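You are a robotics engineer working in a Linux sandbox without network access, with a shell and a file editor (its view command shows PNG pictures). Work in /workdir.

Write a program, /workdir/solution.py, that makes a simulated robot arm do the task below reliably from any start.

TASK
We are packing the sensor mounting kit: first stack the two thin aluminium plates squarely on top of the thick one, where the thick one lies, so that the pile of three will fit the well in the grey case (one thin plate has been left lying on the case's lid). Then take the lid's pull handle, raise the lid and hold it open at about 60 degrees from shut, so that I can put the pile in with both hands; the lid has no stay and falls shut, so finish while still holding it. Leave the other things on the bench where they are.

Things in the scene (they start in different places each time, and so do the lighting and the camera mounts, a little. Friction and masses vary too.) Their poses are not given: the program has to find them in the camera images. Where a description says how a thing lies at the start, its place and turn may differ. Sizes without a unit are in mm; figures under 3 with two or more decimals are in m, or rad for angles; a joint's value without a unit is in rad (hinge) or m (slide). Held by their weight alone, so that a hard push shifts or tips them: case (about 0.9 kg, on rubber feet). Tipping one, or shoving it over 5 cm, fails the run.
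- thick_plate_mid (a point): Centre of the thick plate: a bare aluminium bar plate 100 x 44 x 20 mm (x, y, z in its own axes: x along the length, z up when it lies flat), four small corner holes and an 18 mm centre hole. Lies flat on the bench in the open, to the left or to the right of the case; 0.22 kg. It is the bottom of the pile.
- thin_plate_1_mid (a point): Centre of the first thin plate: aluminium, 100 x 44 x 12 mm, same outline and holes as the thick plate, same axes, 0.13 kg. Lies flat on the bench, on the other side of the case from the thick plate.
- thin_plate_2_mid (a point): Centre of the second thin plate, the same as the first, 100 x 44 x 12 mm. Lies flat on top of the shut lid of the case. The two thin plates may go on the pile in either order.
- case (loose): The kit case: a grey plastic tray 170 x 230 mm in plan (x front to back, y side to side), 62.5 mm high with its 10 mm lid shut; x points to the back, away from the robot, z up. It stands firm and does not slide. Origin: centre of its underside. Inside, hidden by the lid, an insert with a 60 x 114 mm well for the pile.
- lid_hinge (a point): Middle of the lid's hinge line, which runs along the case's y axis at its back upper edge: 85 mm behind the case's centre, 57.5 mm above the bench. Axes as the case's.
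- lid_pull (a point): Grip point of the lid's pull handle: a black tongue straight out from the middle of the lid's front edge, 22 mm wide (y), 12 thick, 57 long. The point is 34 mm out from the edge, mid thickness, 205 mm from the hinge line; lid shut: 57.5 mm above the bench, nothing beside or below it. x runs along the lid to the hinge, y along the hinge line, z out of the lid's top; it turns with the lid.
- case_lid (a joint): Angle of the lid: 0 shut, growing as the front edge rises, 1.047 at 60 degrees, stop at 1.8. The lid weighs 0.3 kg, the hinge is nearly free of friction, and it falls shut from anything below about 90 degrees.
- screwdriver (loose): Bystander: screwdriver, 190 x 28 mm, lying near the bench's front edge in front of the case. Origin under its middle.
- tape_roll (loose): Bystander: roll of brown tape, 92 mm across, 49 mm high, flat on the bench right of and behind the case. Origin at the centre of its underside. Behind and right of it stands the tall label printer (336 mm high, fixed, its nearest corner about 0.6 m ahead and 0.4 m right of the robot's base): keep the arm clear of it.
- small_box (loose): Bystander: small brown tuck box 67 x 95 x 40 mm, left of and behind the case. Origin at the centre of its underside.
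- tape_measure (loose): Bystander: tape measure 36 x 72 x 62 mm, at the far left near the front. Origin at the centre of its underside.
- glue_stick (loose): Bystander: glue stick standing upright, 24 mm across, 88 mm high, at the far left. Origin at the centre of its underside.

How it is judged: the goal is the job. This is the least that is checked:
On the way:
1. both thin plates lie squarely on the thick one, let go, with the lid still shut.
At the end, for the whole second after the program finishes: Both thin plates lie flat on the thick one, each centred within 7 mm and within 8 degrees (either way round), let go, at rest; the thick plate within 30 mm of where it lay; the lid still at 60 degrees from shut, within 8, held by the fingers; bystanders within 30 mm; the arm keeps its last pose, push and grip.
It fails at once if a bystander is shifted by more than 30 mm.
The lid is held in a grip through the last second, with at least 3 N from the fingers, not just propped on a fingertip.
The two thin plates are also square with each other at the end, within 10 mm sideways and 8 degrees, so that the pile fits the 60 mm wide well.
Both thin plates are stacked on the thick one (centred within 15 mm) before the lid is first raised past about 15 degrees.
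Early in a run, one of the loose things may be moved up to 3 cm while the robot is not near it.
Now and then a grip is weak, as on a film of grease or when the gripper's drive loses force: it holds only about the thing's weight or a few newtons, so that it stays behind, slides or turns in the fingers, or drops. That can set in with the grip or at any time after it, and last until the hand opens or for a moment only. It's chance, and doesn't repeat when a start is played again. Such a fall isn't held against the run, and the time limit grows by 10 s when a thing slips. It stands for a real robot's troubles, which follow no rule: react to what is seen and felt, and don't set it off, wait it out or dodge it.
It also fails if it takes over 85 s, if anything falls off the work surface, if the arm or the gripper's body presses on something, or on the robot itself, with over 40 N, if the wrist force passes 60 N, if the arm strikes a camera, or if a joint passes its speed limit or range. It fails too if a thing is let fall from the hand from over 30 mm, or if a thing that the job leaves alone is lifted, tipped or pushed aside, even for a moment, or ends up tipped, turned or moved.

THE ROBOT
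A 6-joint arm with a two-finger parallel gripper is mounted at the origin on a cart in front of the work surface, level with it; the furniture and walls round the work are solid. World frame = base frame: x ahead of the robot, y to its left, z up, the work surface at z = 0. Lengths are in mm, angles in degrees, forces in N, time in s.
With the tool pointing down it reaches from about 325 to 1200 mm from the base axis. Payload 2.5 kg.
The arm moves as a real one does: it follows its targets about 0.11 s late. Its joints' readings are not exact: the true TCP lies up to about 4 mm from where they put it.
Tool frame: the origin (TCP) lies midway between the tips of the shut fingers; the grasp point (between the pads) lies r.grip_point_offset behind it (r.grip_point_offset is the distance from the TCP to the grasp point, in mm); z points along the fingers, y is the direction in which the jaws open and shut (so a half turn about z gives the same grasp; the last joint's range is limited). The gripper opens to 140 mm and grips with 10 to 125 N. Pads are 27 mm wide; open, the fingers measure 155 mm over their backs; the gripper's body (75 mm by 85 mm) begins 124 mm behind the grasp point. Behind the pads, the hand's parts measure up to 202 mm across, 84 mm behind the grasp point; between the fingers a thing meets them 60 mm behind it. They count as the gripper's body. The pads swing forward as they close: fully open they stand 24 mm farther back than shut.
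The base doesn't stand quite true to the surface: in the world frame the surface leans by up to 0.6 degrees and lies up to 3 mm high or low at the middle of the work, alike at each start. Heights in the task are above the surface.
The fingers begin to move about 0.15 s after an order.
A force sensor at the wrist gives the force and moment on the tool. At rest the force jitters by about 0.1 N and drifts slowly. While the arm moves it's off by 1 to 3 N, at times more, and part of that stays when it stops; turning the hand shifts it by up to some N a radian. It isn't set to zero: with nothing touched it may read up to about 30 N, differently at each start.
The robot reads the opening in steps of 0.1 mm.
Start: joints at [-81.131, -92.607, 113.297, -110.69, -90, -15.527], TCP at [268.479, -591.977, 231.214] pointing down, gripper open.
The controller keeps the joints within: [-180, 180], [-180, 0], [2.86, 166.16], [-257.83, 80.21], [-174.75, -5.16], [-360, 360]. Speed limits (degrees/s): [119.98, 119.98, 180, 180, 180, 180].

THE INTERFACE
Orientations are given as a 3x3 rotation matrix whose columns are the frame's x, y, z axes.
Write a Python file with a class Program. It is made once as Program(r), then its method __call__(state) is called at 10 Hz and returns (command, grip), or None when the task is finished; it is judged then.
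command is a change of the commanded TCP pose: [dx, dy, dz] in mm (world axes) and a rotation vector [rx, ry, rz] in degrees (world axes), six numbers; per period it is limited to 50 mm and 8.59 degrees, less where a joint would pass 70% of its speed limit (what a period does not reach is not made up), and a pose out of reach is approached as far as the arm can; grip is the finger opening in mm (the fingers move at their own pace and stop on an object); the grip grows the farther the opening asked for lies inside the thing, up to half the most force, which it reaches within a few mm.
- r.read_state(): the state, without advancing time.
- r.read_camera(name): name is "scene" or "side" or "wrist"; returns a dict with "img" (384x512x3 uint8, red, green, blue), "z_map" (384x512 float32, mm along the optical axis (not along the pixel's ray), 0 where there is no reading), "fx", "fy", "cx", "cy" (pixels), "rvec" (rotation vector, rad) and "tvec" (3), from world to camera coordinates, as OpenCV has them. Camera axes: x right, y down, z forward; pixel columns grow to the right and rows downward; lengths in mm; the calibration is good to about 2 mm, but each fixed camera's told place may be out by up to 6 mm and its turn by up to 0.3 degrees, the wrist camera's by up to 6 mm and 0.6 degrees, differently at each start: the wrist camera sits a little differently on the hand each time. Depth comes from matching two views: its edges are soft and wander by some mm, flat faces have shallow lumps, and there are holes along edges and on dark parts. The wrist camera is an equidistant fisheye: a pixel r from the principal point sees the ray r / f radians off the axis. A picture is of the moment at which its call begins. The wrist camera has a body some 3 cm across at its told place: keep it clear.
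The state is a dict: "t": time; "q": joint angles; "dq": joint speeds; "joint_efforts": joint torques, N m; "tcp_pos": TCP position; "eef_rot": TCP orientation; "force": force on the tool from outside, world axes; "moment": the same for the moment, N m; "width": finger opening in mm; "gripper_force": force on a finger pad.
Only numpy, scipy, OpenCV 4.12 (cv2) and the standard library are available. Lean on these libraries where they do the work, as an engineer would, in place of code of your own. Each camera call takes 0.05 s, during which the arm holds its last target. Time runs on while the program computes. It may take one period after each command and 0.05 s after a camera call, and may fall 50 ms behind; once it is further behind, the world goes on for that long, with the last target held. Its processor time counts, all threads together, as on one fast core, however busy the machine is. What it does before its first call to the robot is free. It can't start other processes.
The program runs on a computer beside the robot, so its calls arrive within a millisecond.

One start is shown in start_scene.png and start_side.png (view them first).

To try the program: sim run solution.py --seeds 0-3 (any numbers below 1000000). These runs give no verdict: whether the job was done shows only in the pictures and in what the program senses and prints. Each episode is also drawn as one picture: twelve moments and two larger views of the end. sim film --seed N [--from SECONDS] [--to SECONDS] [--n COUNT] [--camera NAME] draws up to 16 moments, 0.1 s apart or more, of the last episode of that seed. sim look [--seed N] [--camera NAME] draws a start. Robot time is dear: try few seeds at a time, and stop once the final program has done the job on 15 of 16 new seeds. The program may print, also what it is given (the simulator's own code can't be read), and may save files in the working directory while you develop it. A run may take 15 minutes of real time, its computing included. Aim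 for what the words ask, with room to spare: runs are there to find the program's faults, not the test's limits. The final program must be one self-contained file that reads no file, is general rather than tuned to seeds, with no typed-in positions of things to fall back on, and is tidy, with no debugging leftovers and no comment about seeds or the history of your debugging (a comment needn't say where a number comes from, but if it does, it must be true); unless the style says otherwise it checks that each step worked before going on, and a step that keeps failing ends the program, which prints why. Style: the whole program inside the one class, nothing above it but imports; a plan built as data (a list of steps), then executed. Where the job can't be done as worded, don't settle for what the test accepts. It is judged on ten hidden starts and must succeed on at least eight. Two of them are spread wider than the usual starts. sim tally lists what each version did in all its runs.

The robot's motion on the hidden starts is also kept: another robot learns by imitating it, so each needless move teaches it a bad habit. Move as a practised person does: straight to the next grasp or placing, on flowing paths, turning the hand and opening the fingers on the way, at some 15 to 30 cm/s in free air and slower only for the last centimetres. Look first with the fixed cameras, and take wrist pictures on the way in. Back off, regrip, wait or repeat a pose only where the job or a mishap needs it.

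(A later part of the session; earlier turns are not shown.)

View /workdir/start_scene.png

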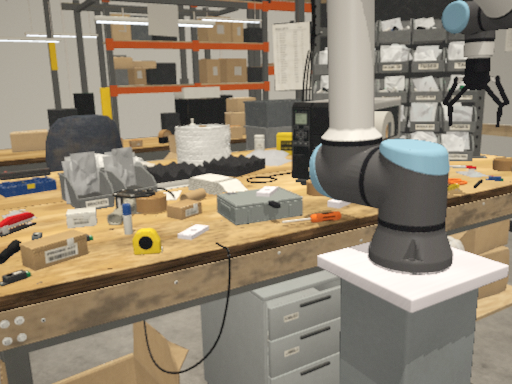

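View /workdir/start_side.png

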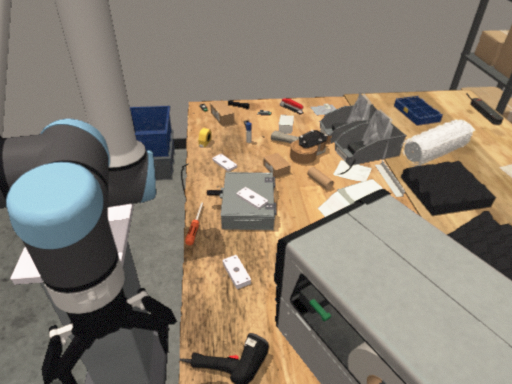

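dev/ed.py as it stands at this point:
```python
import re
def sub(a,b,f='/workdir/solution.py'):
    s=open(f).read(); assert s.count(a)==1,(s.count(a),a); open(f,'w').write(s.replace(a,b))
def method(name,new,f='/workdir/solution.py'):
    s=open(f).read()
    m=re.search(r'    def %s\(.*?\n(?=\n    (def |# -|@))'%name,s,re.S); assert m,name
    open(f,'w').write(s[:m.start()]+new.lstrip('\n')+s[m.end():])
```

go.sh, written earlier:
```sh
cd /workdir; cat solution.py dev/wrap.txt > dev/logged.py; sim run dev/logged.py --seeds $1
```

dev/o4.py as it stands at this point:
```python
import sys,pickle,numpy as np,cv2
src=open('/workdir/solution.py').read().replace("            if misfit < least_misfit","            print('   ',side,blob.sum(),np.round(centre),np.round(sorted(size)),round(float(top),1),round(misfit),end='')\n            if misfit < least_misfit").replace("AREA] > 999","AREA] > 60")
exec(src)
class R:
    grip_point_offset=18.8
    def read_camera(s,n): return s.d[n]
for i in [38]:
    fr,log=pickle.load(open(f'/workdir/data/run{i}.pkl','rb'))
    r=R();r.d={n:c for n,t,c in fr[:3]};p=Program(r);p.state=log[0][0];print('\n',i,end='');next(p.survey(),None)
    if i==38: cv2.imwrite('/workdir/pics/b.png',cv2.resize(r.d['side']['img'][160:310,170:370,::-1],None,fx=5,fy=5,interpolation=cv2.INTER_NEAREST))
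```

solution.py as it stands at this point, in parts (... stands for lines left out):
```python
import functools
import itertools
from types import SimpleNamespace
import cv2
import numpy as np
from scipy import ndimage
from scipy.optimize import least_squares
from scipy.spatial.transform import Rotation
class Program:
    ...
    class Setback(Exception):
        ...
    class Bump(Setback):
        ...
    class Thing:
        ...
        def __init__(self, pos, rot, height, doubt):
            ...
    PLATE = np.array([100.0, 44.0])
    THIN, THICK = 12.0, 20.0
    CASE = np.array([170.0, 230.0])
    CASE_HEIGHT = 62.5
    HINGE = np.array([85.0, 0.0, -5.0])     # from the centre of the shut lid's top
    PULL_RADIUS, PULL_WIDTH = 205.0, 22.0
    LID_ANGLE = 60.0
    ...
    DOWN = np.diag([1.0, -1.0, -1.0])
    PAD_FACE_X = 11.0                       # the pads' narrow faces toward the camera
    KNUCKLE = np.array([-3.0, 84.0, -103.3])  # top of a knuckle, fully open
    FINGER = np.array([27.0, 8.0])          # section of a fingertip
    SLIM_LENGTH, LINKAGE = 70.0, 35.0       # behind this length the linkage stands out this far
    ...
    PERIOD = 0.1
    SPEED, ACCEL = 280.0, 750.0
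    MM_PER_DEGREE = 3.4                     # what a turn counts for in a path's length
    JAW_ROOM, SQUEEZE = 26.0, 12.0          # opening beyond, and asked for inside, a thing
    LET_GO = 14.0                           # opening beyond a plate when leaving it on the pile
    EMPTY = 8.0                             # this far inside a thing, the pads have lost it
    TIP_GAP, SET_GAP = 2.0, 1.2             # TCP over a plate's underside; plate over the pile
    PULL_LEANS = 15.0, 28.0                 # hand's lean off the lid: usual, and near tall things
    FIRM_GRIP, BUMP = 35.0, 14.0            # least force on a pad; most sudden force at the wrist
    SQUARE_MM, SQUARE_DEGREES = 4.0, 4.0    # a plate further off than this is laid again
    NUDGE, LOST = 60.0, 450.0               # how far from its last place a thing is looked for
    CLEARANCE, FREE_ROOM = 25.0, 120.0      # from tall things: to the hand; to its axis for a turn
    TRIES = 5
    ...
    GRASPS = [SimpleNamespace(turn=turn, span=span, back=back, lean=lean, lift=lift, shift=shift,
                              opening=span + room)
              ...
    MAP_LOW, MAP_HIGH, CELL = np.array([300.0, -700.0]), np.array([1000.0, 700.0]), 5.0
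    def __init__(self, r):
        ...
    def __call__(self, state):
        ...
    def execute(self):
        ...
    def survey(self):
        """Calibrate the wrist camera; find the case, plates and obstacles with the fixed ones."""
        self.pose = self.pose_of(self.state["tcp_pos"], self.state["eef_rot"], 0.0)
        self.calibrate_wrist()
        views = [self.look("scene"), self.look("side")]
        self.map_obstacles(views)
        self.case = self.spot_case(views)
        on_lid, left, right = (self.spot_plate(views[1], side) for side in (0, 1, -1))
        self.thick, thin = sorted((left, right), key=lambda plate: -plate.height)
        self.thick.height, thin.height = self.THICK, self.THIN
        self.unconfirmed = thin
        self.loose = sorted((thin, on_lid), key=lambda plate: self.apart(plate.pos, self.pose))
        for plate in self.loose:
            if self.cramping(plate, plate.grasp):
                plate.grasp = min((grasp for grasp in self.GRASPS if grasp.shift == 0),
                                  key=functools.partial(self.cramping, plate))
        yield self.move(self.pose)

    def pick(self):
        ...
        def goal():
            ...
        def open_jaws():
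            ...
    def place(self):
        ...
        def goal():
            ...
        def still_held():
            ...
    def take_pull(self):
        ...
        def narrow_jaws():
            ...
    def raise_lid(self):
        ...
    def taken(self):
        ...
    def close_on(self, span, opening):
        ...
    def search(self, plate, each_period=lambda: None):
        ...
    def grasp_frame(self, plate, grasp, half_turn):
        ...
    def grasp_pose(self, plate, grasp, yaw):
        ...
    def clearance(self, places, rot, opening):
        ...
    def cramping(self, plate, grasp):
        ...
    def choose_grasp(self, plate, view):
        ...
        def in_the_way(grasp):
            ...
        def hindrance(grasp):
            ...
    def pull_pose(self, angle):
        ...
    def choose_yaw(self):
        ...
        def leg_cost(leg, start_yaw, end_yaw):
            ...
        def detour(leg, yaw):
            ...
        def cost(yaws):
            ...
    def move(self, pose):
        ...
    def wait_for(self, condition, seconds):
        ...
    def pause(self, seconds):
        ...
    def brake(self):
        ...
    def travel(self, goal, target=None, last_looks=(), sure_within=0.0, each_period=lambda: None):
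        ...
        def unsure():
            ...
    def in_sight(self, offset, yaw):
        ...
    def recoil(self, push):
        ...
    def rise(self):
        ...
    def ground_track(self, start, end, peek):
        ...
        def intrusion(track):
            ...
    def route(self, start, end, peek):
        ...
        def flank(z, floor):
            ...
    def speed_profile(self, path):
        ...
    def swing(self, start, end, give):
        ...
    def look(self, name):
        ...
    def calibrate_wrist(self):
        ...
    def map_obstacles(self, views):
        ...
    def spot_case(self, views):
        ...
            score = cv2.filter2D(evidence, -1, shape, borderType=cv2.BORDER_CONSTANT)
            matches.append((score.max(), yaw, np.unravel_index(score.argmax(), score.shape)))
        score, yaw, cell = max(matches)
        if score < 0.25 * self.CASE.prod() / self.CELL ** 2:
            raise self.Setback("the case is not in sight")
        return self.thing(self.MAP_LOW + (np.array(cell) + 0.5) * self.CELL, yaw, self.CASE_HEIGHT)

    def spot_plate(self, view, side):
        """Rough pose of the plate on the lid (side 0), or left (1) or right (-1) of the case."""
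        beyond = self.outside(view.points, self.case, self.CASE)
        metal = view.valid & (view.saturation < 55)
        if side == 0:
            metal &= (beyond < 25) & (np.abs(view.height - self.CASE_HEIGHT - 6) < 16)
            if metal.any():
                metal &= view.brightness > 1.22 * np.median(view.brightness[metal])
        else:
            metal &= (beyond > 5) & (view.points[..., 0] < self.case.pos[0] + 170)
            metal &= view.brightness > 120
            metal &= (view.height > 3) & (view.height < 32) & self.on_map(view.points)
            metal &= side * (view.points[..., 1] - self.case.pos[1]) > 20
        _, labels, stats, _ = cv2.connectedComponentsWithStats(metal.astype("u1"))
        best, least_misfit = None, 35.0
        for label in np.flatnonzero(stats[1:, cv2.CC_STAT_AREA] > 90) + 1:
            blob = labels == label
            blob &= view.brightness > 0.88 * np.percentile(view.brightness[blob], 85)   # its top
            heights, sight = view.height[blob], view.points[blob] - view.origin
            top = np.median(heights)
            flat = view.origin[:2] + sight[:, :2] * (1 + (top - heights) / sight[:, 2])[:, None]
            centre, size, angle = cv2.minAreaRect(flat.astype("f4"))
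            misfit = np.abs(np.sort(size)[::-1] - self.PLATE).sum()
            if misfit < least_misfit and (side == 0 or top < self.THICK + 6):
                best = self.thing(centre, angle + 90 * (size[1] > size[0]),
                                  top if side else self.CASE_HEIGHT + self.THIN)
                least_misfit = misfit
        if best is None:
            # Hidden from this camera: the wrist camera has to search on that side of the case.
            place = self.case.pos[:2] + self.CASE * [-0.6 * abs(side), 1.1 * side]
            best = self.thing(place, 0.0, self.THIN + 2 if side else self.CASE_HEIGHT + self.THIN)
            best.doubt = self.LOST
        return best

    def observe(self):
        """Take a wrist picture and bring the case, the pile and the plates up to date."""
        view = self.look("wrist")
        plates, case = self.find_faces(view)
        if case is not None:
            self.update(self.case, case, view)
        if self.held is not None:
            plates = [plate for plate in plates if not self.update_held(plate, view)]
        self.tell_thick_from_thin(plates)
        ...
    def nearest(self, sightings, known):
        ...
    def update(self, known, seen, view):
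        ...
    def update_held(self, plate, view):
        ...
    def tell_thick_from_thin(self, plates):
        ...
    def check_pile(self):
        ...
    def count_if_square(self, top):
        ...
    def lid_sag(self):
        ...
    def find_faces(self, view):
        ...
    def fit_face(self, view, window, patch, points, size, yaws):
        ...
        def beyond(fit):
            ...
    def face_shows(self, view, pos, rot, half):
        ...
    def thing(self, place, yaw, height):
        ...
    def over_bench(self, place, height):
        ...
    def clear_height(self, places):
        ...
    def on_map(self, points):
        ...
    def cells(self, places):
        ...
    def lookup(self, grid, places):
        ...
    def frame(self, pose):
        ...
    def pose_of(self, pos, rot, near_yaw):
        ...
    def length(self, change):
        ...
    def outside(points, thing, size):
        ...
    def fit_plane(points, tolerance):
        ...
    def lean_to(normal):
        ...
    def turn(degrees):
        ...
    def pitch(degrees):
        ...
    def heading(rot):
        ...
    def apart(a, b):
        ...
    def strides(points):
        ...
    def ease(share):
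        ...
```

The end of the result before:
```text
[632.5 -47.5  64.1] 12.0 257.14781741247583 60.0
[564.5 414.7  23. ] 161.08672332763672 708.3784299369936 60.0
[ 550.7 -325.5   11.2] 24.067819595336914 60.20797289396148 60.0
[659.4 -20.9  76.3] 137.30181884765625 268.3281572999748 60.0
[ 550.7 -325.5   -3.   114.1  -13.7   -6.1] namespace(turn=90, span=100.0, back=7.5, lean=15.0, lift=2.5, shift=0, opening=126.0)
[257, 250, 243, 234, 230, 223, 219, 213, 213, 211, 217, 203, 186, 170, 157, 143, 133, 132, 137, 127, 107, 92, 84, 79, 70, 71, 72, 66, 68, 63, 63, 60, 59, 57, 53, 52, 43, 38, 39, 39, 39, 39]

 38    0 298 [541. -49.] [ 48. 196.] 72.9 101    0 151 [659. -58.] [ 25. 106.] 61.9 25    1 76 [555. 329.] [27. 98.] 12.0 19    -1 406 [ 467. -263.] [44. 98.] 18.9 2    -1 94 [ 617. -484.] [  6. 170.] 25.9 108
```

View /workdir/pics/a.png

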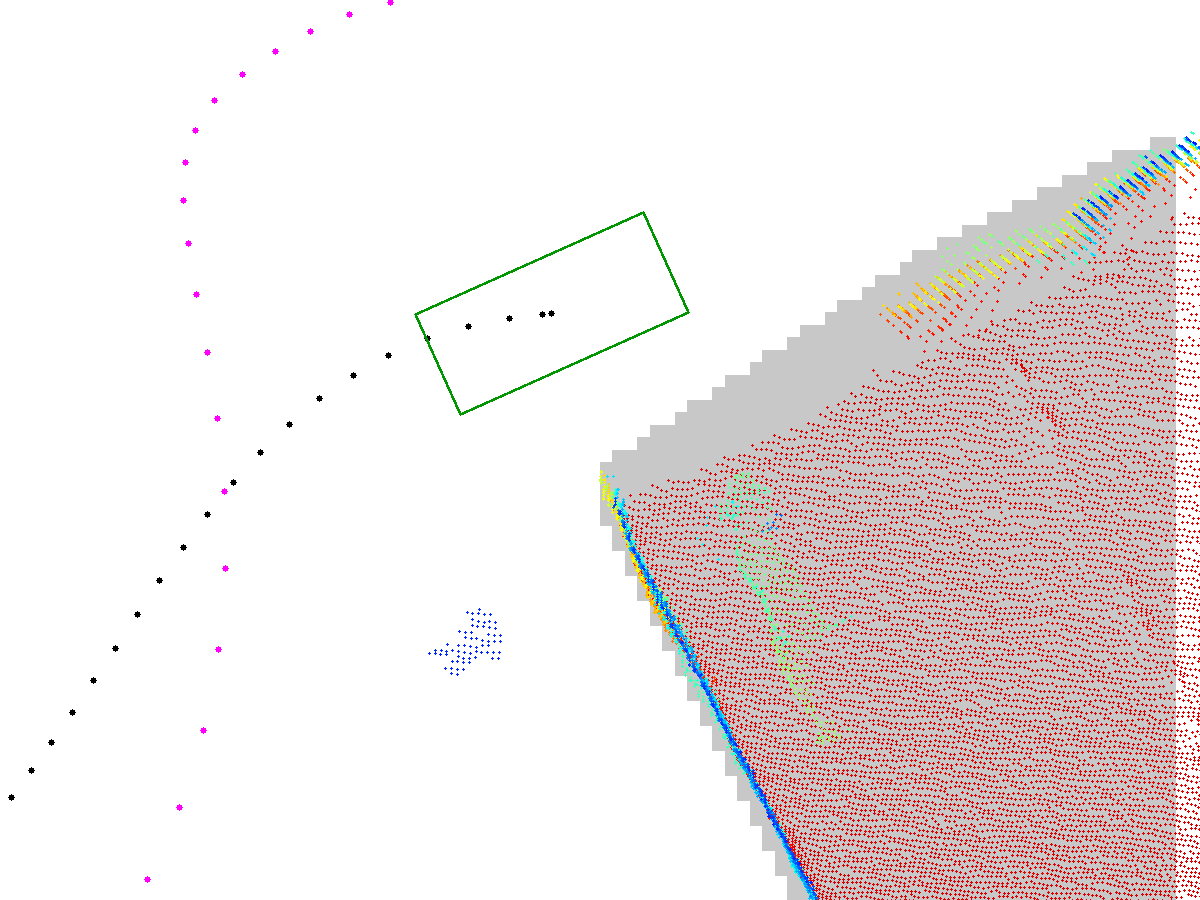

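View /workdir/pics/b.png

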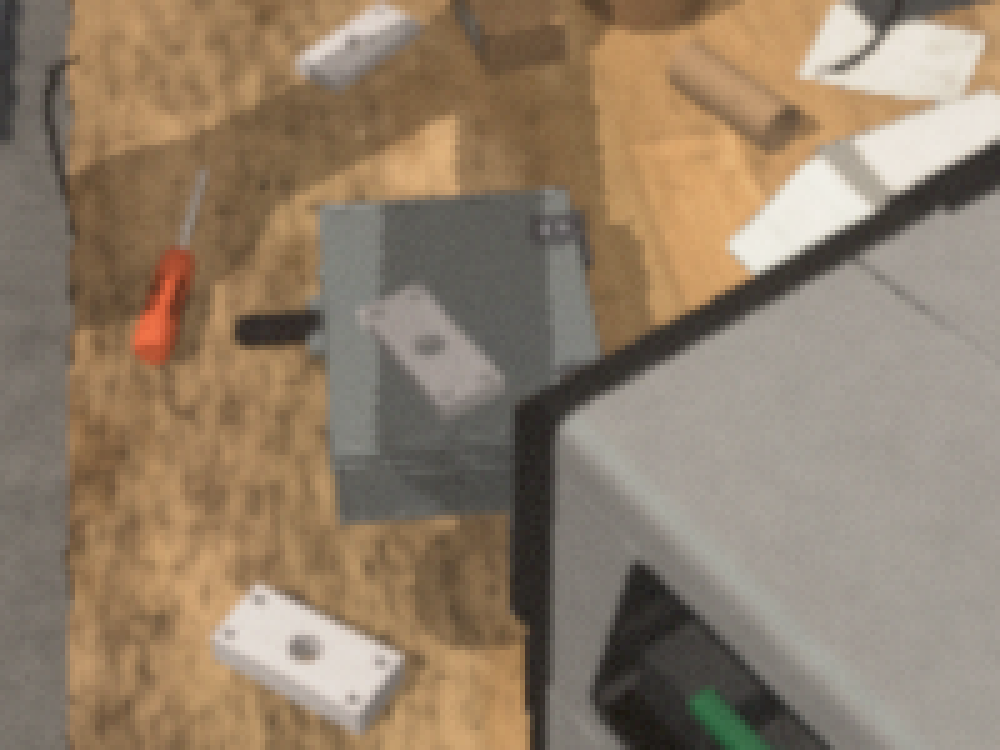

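```bash
cd /workdir; cat > dev/e14.py <<'E'
from ed import *
method('spot_plate','''
    def spot_plate(self, view, side):
        """Rough pose of the plate on the lid (side 0), or left (1) or right (-1) of the case."""
        beyond = self.outside(view.points, self.case, self.CASE)
        metal = view.valid & (view.saturation < 55) & (view.brightness > 80)
        if side == 0:
            base = self.CASE_HEIGHT
            lid = view.valid & (beyond < 0) & (np.abs(view.height - base) < 10)
            raised = cv2.medianBlur(view.height, 3) - np.median(view.height[lid])
            metal &= (beyond < 25) & (raised > 5) & (raised < 22)
        else:
            base = 0.0
            metal &= (beyond > 5) & (view.points[..., 0] < self.case.pos[0] + 170)
            metal &= (view.height > 3) & (view.height < 32) & self.on_map(view.points)
            metal &= side * (view.points[..., 1] - self.case.pos[1]) > 20
        _, labels, stats, _ = cv2.connectedComponentsWithStats(metal.astype("u1"))
        best, least_misfit = None, 35.0
        for label in np.flatnonzero(stats[1:, cv2.CC_STAT_AREA] > 90) + 1:
            whole = labels == label
            # The brightest part of a blob is the plate's top, unless a shadow lies across it.
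            bright = whole & (view.brightness > 0.88 * np.percentile(view.brightness[whole], 85))
            for blob in (bright, whole):
                heights, sight = view.height[blob], view.points[blob] - view.origin
                top = np.median(heights)
                flat = view.origin[:2] + sight[:, :2] * (1 + (top - heights) / sight[:, 2])[:, None]
                centre, size, angle = cv2.minAreaRect(flat.astype("f4"))
                misfit = np.abs(np.sort(size)[::-1] - self.PLATE).sum()
                if misfit < least_misfit and 6 < top - base < self.THICK + 4:
                    best = self.thing(centre, angle + 90 * (size[1] > size[0]),
                                      top if side else base + self.THIN)
                    least_misfit = misfit
        if best is None:
            # Hidden from this camera: the wrist camera has to search on that side of the case.
            place = self.case.pos[:2] + self.CASE * [-0.6 * abs(side), 1.1 * side]
            best = self.thing(place, 0.0, base + self.THIN + 2 * abs(side))
            best.doubt = self.LOST
        return best
''')
E
cd dev; python3 e14.py; cd ..; cat > dev/o6.py <<'E'
import sys,pickle,numpy as np,time
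sys.path.insert(0,'/workdir');sys.path.insert(0,'/workdir/dev')
import solution,v15of16
np.set_printoptions(suppress=True,precision=0,linewidth=200)
class R:
    grip_point_offset=18.8
    def read_camera(s,n): return s.d[n]
for i in [1,2,3,4,5,6,7,8,9,10,11,12,13,17,19,20,21,23,24,25,27,28,29,34,37,38]:
    fr,log=pickle.load(open(f'/workdir/data/run{i}.pkl','rb'));ps=[]
    for M in(v15of16,solution):
        r=R();r.d={n:c for n,t,c in fr[:3]};p=M.Program(r);p.state=log[0][0];next(p.survey());ps.append(p)
    o,p=ps;t=time.process_time();y=p.choose_yaw();t=time.process_time()-t
    g=p.grasp_pose(p.loose[0],p.loose[0].grasp,y);path=p.route(p.pose,g,False)
    print(i,[('LOST' if b.doubt>60 else round(p.apart(a.pos,b.pos))) for a,b in zip([o.thick]+o.loose,[p.thick]+p.loose)],'yaw',round(o.choose_yaw()),round(y),'%.0fms'%(t*1e3),[(x.grasp.turn,x.grasp.lean,x.grasp.opening) for x in p.loose if x.grasp is not p.GRASPS[0]],'room',[round(p.lookup(p.room,x.pos)) for x in(p.thick,p.loose[0])],'minclr',round(min(p.clearance(*p.frame(q),70) for q in path)),'extra',round(p.strides(path[:,:2]).sum()-p.apart(g,p.pose)),p.loose[0].pos if i==38 else '')
E
OMP_NUM_THREADS=1 python3 dev/o6.py; sh dev/go.sh 314;  sh dev/go.sh 307
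```

```text
1 [0, 0, 9] yaw 37 37 3ms [] room [641, 257] minclr 108 extra 0 
2 [0, 1, 0] yaw -116 -115 7ms [] room [138, 358] minclr 118 extra 0 
3 [0, 0, 0] yaw -110 -110 6ms [] room [704, 130] minclr 60 extra 0 
4 [0, 1, 0] yaw 52 53 4ms [] room [134, 235] minclr 40 extra 0 
5 [0, 0, 0] yaw -183 -183 7ms [] room [618, 106] minclr 54 extra 4 
6 [0, 0, 0] yaw 15 15 5ms [] room [628, 148] minclr 45 extra 0 
7 [0, 0, 2] yaw -143 37 7ms [] room [586, 144] minclr 65 extra 9 
8 [0, 5, 0] yaw -28 -29 9ms [] room [117, 423] minclr 105 extra 0 
9 [0, 0, 0] yaw 57 57 6ms [] room [652, 195] minclr 121 extra 0 
10 [0, 1, 0] yaw -29 -30 6ms [] room [212, 351] minclr 85 extra 0 
11 [0, 2, 0] yaw -96 -101 5ms [] room [130, 407] minclr 135 extra 0 
12 [0, 0, 0] yaw 133 133 3ms [] room [111, 470] minclr 101 extra 0 
13 [0, 0, 1] yaw -50 -50 4ms [] room [747, 153] minclr 46 extra 2 
17 [0, 2, 0] yaw 48 46 3ms [] room [158, 329] minclr 74 extra 0 
19 ['LOST', 2, 0] yaw 30 29 3ms [] room [209, 360] minclr 85 extra 0 
20 [0, 1, 0] yaw 40 40 3ms [] room [136, 418] minclr 83 extra 0 
21 [0, 1, 0] yaw -158 -157 5ms [] room [230, 383] minclr 105 extra 0 
23 [0, 7, 0] yaw -121 -121 3ms [] room [148, 322] minclr 101 extra 0 
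24 [0, 1, 0] yaw -146 -146 6ms [] room [146, 369] minclr 105 extra 0 
25 [0, 0, 0] yaw -76 -76 6ms [] room [89, 268] minclr 81 extra 0 
27 [0, 0, 0] yaw -102 -102 4ms [] room [598, 163] minclr 83 extra 0 
28 [0, 0, 2] yaw 109 -71 5ms [] room [712, 97] minclr 32 extra 13 
29 [0, 1, 0] yaw 21 21 4ms [] room [153, 324] minclr 56 extra 0 
34 [0, 2, 0] yaw 72 -107 7ms [] room [117, 223] minclr 66 extra 0 
37 [0, 0, 0] yaw -146 124 5ms [(90, 0.0, 126.0)] room [740, 85] minclr 33 extra 4 
38 [0, 103, 14] yaw -98 -64 4ms [] room [156, 248] minclr 82 extra 0 [562. -94.  76.]
seed 314: ran (23.22 s, 0.07 s of it while the program computed)
  peaks (forces smoothed over 0.04 s; joint_speed as a share of its limit): {'wrist_N': 18.03, 'joint_speed': 0.58}
  printed:
    2.8 namespace(turn=90, span=100.0, back=7.5, lean=15.0, lift=2.5, shift=0, opening=126.0)
    3.3 namespace(turn=90, span=100.0, back=7.5, lean=15.0, lift=2.5, shift=0, opening=126.0)
    9.1 s: thin plate 1 lies on the pile, 0.3 mm and 0.2 degrees off square.
    square True off [0.1 0.3] tw -0.2 h 32.0
    15.5 s: thin plate 2 lies on the pile, 0.5 mm and 0.8 degrees off square.
    square True off [-0.5  0.1] tw 0.8 h 43.9
    21.7 s: the lid stands at about 61 degrees, gripped with 62 N.
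    Done.
    log 39 sag -0.58 grip 62 lag 0.5
seed 314 drawn, picture: /workdir/pics/film_91_314.png
1 run
seed 307: ran (19.55 s)
  peaks (forces smoothed over 0.04 s; joint_speed as a share of its limit): {'wrist_N': 14.4, 'joint_speed': 0.5}
  printed:
    6.2 s: thin plate 1 lies on the pile, 0.2 mm and 0.3 degrees off square.
    square True off [-0.1  0.1] tw -0.3 h 32.0
    13.3 s: thin plate 2 lies on the pile, 0.2 mm and 1.2 degrees off square.
    square True off [-0.1 -0.2] tw 1.2 h 44.0
    18.1 s: the lid stands at about 61 degrees, gripped with 61 N.
    Done.
    log 40 sag -0.80 grip 61 lag 0.5
seed 307 drawn, picture: /workdir/pics/film_92_307.png
1 run
```

```bash
cd /workdir; awk 'length>100' solution.py; (sim run solution.py --seeds 19; sim run solution.py --seeds 400-407; sim run solution.py --seeds 408-415) | grep -v -E "printed:|drawn" | sed 's/peaks (forces.*limit)://' ; python3 - <<'E'
import cv2,glob,numpy as np
for part,name in((range(400,408),'a'),(range(408,416),'b')):
    ims=[]
    for s in part:
        im=cv2.imread(glob.glob(f'pics/film_*_{s}.png')[0])[675:,600:][70:420,160:460];im=cv2.convertScaleAbs(cv2.resize(im,None,fx=1.6,fy=1.6,interpolation=cv2.INTER_CUBIC),alpha=1.3);cv2.putText(im,str(s),(5,25),0,.8,(0,255,0),2);ims.append(im)
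    cv2.imwrite(f'pics/{name}.png',np.vstack([np.hstack(ims[:4]),np.hstack(ims[4:])]))
E
```

View /workdir/pics/a.png

View /workdir/pics/b.png

```text
seed 19: ran (22.25 s, 0.05 s of it while the program computed)
   {'wrist_N': 12.38, 'joint_speed': 0.37}
    7.2 s: thin plate 1 lies on the pile, 0.7 mm and 0.4 degrees off square.
    15.1 s: thin plate 2 lies on the pile, 0.4 mm and 0.4 degrees off square.
    20.9 s: the lid stands at about 61 degrees, gripped with 62 N.
    Done.
1 run
seed 400: ran (18.2 s)
   {'wrist_N': 15.5, 'joint_speed': 0.47}
    7.1 s: thin plate 1 lies on the pile, 0.3 mm and 0.0 degrees off square.
    11.8 s: thin plate 2 lies on the pile, 0.5 mm and 0.2 degrees off square.
    16.9 s: the lid stands at about 61 degrees, gripped with 62 N.
    Done.
seed 401: ran (19.92 s, 0.12 s of it while the program computed)
   {'wrist_N': 14.61, 'joint_speed': 0.51}
    6.7 s: thin plate 1 lies on the pile, 0.3 mm and 0.1 degrees off square.
    13.6 s: thin plate 2 lies on the pile, 0.3 mm and 0.3 degrees off square.
    18.6 s: the lid stands at about 61 degrees, gripped with 62 N.
    Done.
seed 402: ran (18.6 s, 0.4 s of it while the program computed)
   {'wrist_N': 15.65, 'joint_speed': 0.34}
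    7.5 s: thin plate 1 lies on the pile, 0.4 mm and 0.3 degrees off square.
    12.5 s: thin plate 2 lies on the pile, 0.3 mm and 0.6 degrees off square.
    17.2 s: the lid stands at about 61 degrees, gripped with 62 N.
    Done.
seed 403: ran (21.65 s)
   {'wrist_N': 14.39, 'joint_speed': 0.44}
    7.0 s: thin plate 1 lies on the pile, 0.2 mm and 0.6 degrees off square.
    14.9 s: thin plate 2 lies on the pile, 0.4 mm and 0.1 degrees off square.
    20.3 s: the lid stands at about 61 degrees, gripped with 61 N.
    Done.
seed 404: ran (18.72 s, 0.12 s of it while the program computed)
   {'wrist_N': 12.08, 'joint_speed': 0.57}
    7.2 s: thin plate 1 lies on the pile, 0.6 mm and 0.4 degrees off square.
    12.4 s: thin plate 2 lies on the pile, 0.4 mm and 0.4 degrees off square.
    17.4 s: the lid stands at about 61 degrees, gripped with 62 N.
    Done.
seed 405: ran (20.0 s)
   {'wrist_N': 15.22, 'joint_speed': 0.46}
    6.8 s: thin plate 1 lies on the pile, 0.7 mm and 1.0 degrees off square.
    13.3 s: thin plate 2 lies on the pile, 0.8 mm and 0.1 degrees off square.
    18.6 s: the lid stands at about 61 degrees, gripped with 62 N.
    Done.
seed 406: ran (21.52 s, 0.07 s of it while the program computed)
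   {'wrist_N': 16.62, 'joint_speed': 0.57}
    6.8 s: thin plate 1 lies on the pile, 0.6 mm and 0.9 degrees off square.
    14.6 s: thin plate 2 lies on the pile, 0.5 mm and 0.6 degrees off square.
    20.2 s: the lid stands at about 61 degrees, gripped with 62 N.
    Done.
seed 407: ran (21.01 s, 0.21 s of it while the program computed)
   {'wrist_N': 14.58, 'joint_speed': 0.41}
    8.1 s: thin plate 1 lies on the pile, 0.5 mm and 0.4 degrees off square.
    13.9 s: thin plate 2 lies on the pile, 0.5 mm and 0.1 degrees off square.
    19.7 s: the lid stands at about 61 degrees, gripped with 61 N.
    Done.
8 run
seed 408: ran (17.72 s, 0.07 s of it while the program computed)
   {'wrist_N': 15.83, 'joint_speed': 0.55}
    6.9 s: thin plate 1 lies on the pile, 0.0 mm and 0.9 degrees off square.
    11.7 s: thin plate 2 lies on the pile, 0.2 mm and 0.2 degrees off square.
    16.4 s: the lid stands at about 61 degrees, gripped with 61 N.
    Done.
seed 409: ran (22.62 s, 0.07 s of it while the program computed)
   {'wrist_N': 20.05, 'joint_speed': 0.53}
    9.1 s: thin plate 1 lies on the pile, 0.4 mm and 0.3 degrees off square.
    15.6 s: thin plate 2 lies on the pile, 0.6 mm and 0.2 degrees off square.
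    21.3 s: the lid stands at about 61 degrees, gripped with 62 N.
    Done.
seed 410: ran (21.8 s)
   {'wrist_N': 15.79, 'joint_speed': 0.38}
    7.6 s: thin plate 1 lies on the pile, 0.4 mm and 0.5 degrees off square.
    15.3 s: thin plate 2 lies on the pile, 0.7 mm and 0.4 degrees off square.
    20.4 s: the lid stands at about 60 degrees, gripped with 62 N.
    Done.
seed 411: ran (23.25 s)
   {'wrist_N': 22.19, 'joint_speed': 0.46}
    7.1 s: thin plate 1 lies on the pile, 0.4 mm and 0.1 degrees off square.
    9.2 s: could not pick up the second thin plate: it has to be taken another way
    16.7 s: thin plate 2 lies on the pile, 0.8 mm and 0.5 degrees off square.
    21.9 s: the lid stands at about 61 degrees, gripped with 62 N.
    Done.
seed 412: ran (18.37 s, 0.07 s of it while the program computed)
   {'wrist_N': 14.41, 'joint_speed': 0.39}
    7.3 s: thin plate 1 lies on the pile, 0.3 mm and 0.2 degrees off square.
    11.9 s: thin plate 2 lies on the pile, 0.2 mm and 0.1 degrees off square.
    17.0 s: the lid stands at about 61 degrees, gripped with 62 N.
    Done.
seed 413: ran (19.16 s, 0.06 s of it while the program computed)
   {'wrist_N': 14.59, 'joint_speed': 0.41}
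    7.6 s: thin plate 1 lies on the pile, 0.3 mm and 0.9 degrees off square.
    12.7 s: thin plate 2 lies on the pile, 0.3 mm and 0.4 degrees off square.
    17.8 s: the lid stands at about 61 degrees, gripped with 61 N.
    Done.
seed 414: ran (25.05 s, 0.1 s of it while the program computed)
   {'wrist_N': 14.75, 'joint_speed': 0.56}
    5.8 s: could not stack the first thin plate: it is not in sight
    9.5 s: thin plate 1 lies on the pile, 0.7 mm and 0.5 degrees off square.
    16.9 s: thin plate 2 lies on the pile, 0.8 mm and 0.1 degrees off square.
    23.7 s: the lid stands at about 61 degrees, gripped with 62 N.
    Done.
seed 415: ran (20.76 s, 0.06 s of it while the program computed)
   {'wrist_N': 14.5, 'joint_speed': 0.43}
    7.6 s: thin plate 1 lies on the pile, 0.5 mm and 0.2 degrees off square.
    14.3 s: thin plate 2 lies on the pile, 0.5 mm and 0.2 degrees off square.
    19.4 s: the lid stands at about 61 degrees, gripped with 62 N.
    Done.
8 run
```

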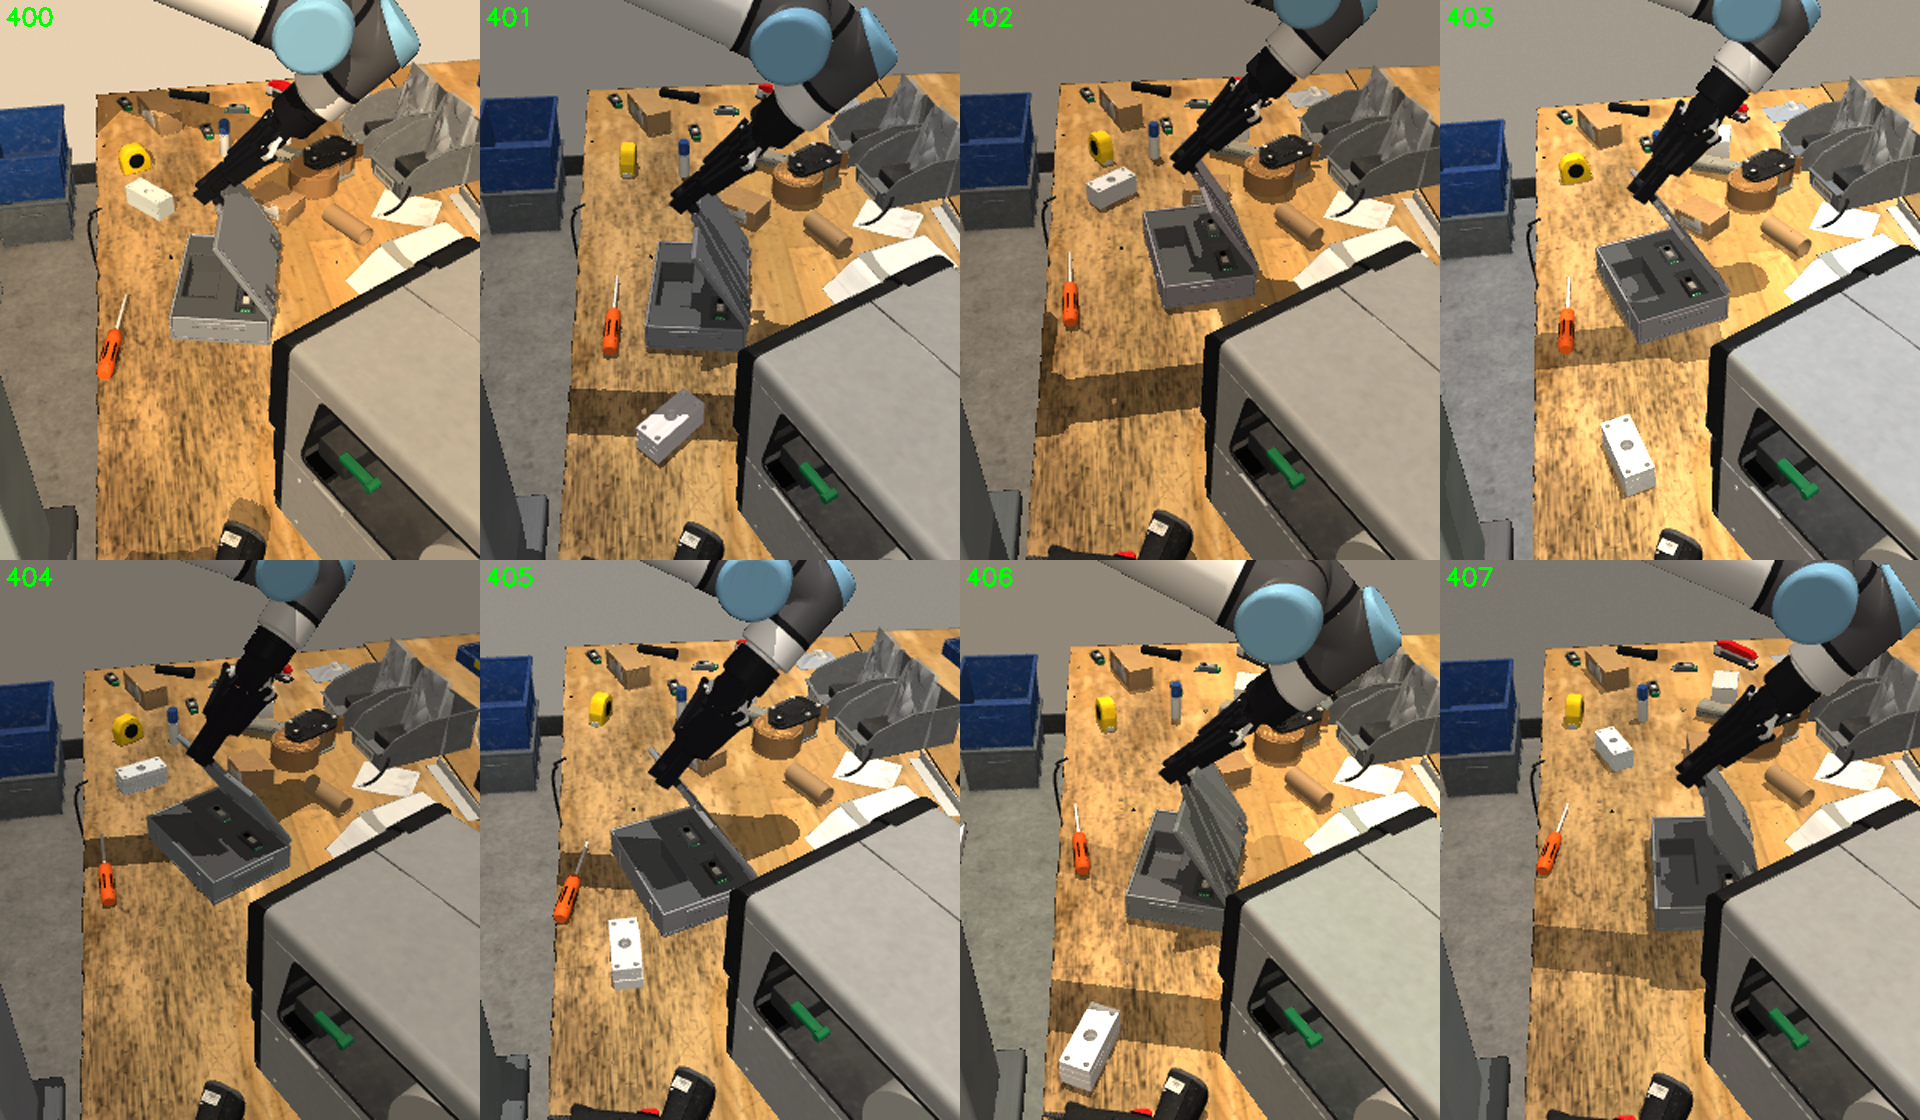

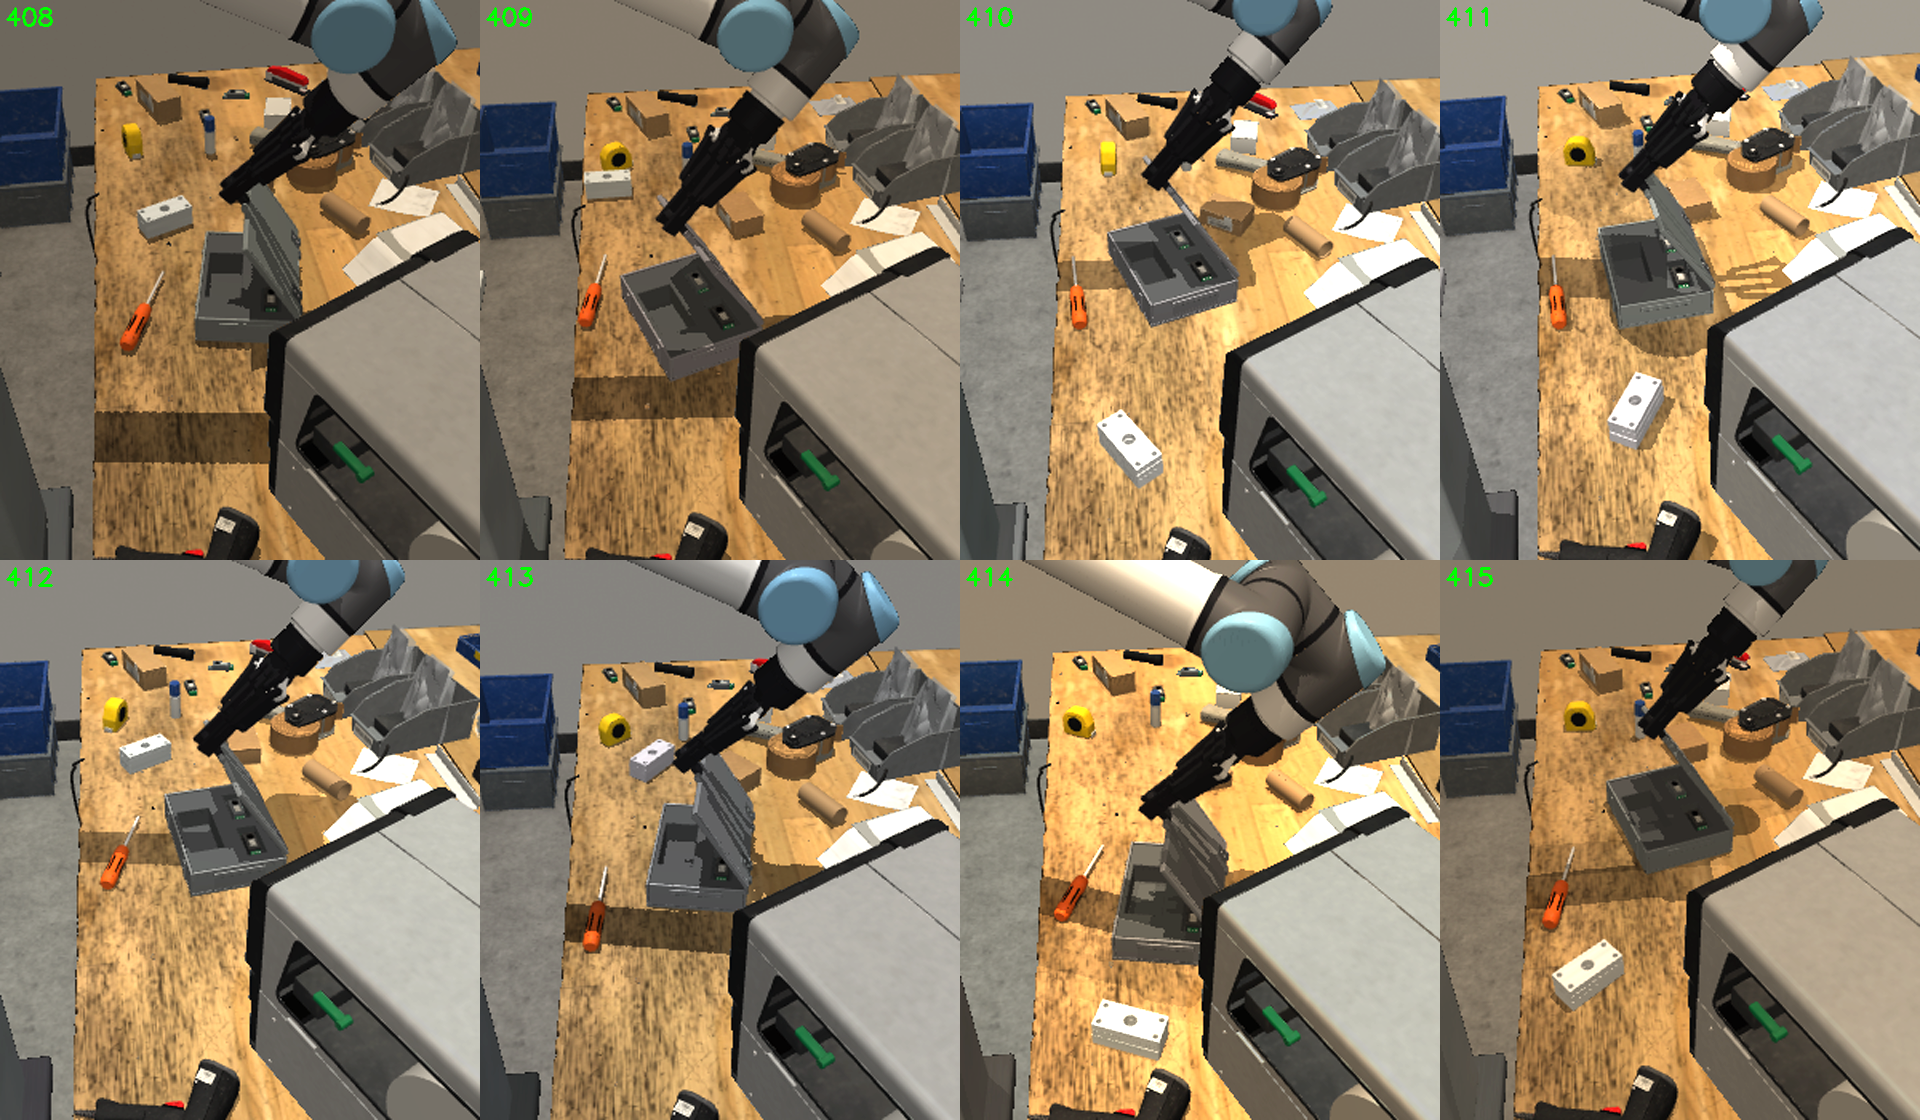

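```bash
cd /workdir; sim tally | tail -12; head -12 solution.py; wc -l solution.py; grep -n -i -E "seed|open\(|pickle|debug" solution.py; python3 - <<'E'
import re
s=open('/workdir/solution.py').read()
for n in set(re.findall(r'def (\w+)',s))|set(re.findall(r'\b[A-Z_]{4,}\b',s)):
    if len(re.findall(r'\b%s\b'%n,s))<2 and not re.search(r'cv2\.'+n,s): print('single use:',n)
E
```

```text
version 16, dev/faulty.py: 1 runs, on seeds 22; peak wrist force 16 N, highest fall 69 mm, largest shift of a thing to be left alone 0 mm
version 17, dev/logged.py: 2 runs, on seeds 13,21; peak wrist force 16 N, highest fall 0 mm, largest shift of a thing to be left alone 0 mm
version 18, dev/faulty.py: 1 runs, on seeds 14; peak wrist force 19 N, highest fall 0 mm, largest shift of a thing to be left alone 0 mm
version 19, solution.py: 8 runs, on seeds 100-107; peak wrist force 16 N, highest fall 0 mm, largest shift of a thing to be left alone 0 mm
version 20, dev/logged.py: 1 runs, on seeds 103; peak wrist force 15 N, highest fall 0 mm, largest shift of a thing to be left alone 0 mm
version 21, dev/faulty.py: 2 runs, on seeds 9,103; peak wrist force 15 N, highest fall 0 mm, largest shift of a thing to be left alone 0 mm
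version 22, solution.py: 16 runs, on seeds 200-215; peak wrist force 17 N, highest fall 0 mm, largest shift of a thing to be left alone 0 mm
version 23, dev/logged.py: 1 runs, on seeds 212; peak wrist force 13 N, highest fall 0 mm, largest shift of a thing to be left alone 0 mm
version 24, solution.py: 17 runs, on seeds 212,300-315; peak wrist force 37 N, highest fall 18 mm, largest shift of a thing to be left alone 0 mm
version 25, dev/logged.py: 1 runs, on seeds 307; peak wrist force 15 N, highest fall 0 mm, largest shift of a thing to be left alone 0 mm
version 26, dev/logged.py: 2 runs, on seeds 307,314; peak wrist force 18 N, highest fall 0 mm, largest shift of a thing to be left alone 0 mm
version 27, solution.py as it stands: 17 runs, on seeds 19,400-415; peak wrist force 22 N, highest fall 0 mm, largest shift of a thing to be left alone 0 mm
import functools
import itertools
from types import SimpleNamespace

import cv2
import numpy as np
from scipy import ndimage
from scipy.optimize import least_squares
from scipy.spatial.transform import Rotation


class Program:
1060 solution.py
single use: __call__
```

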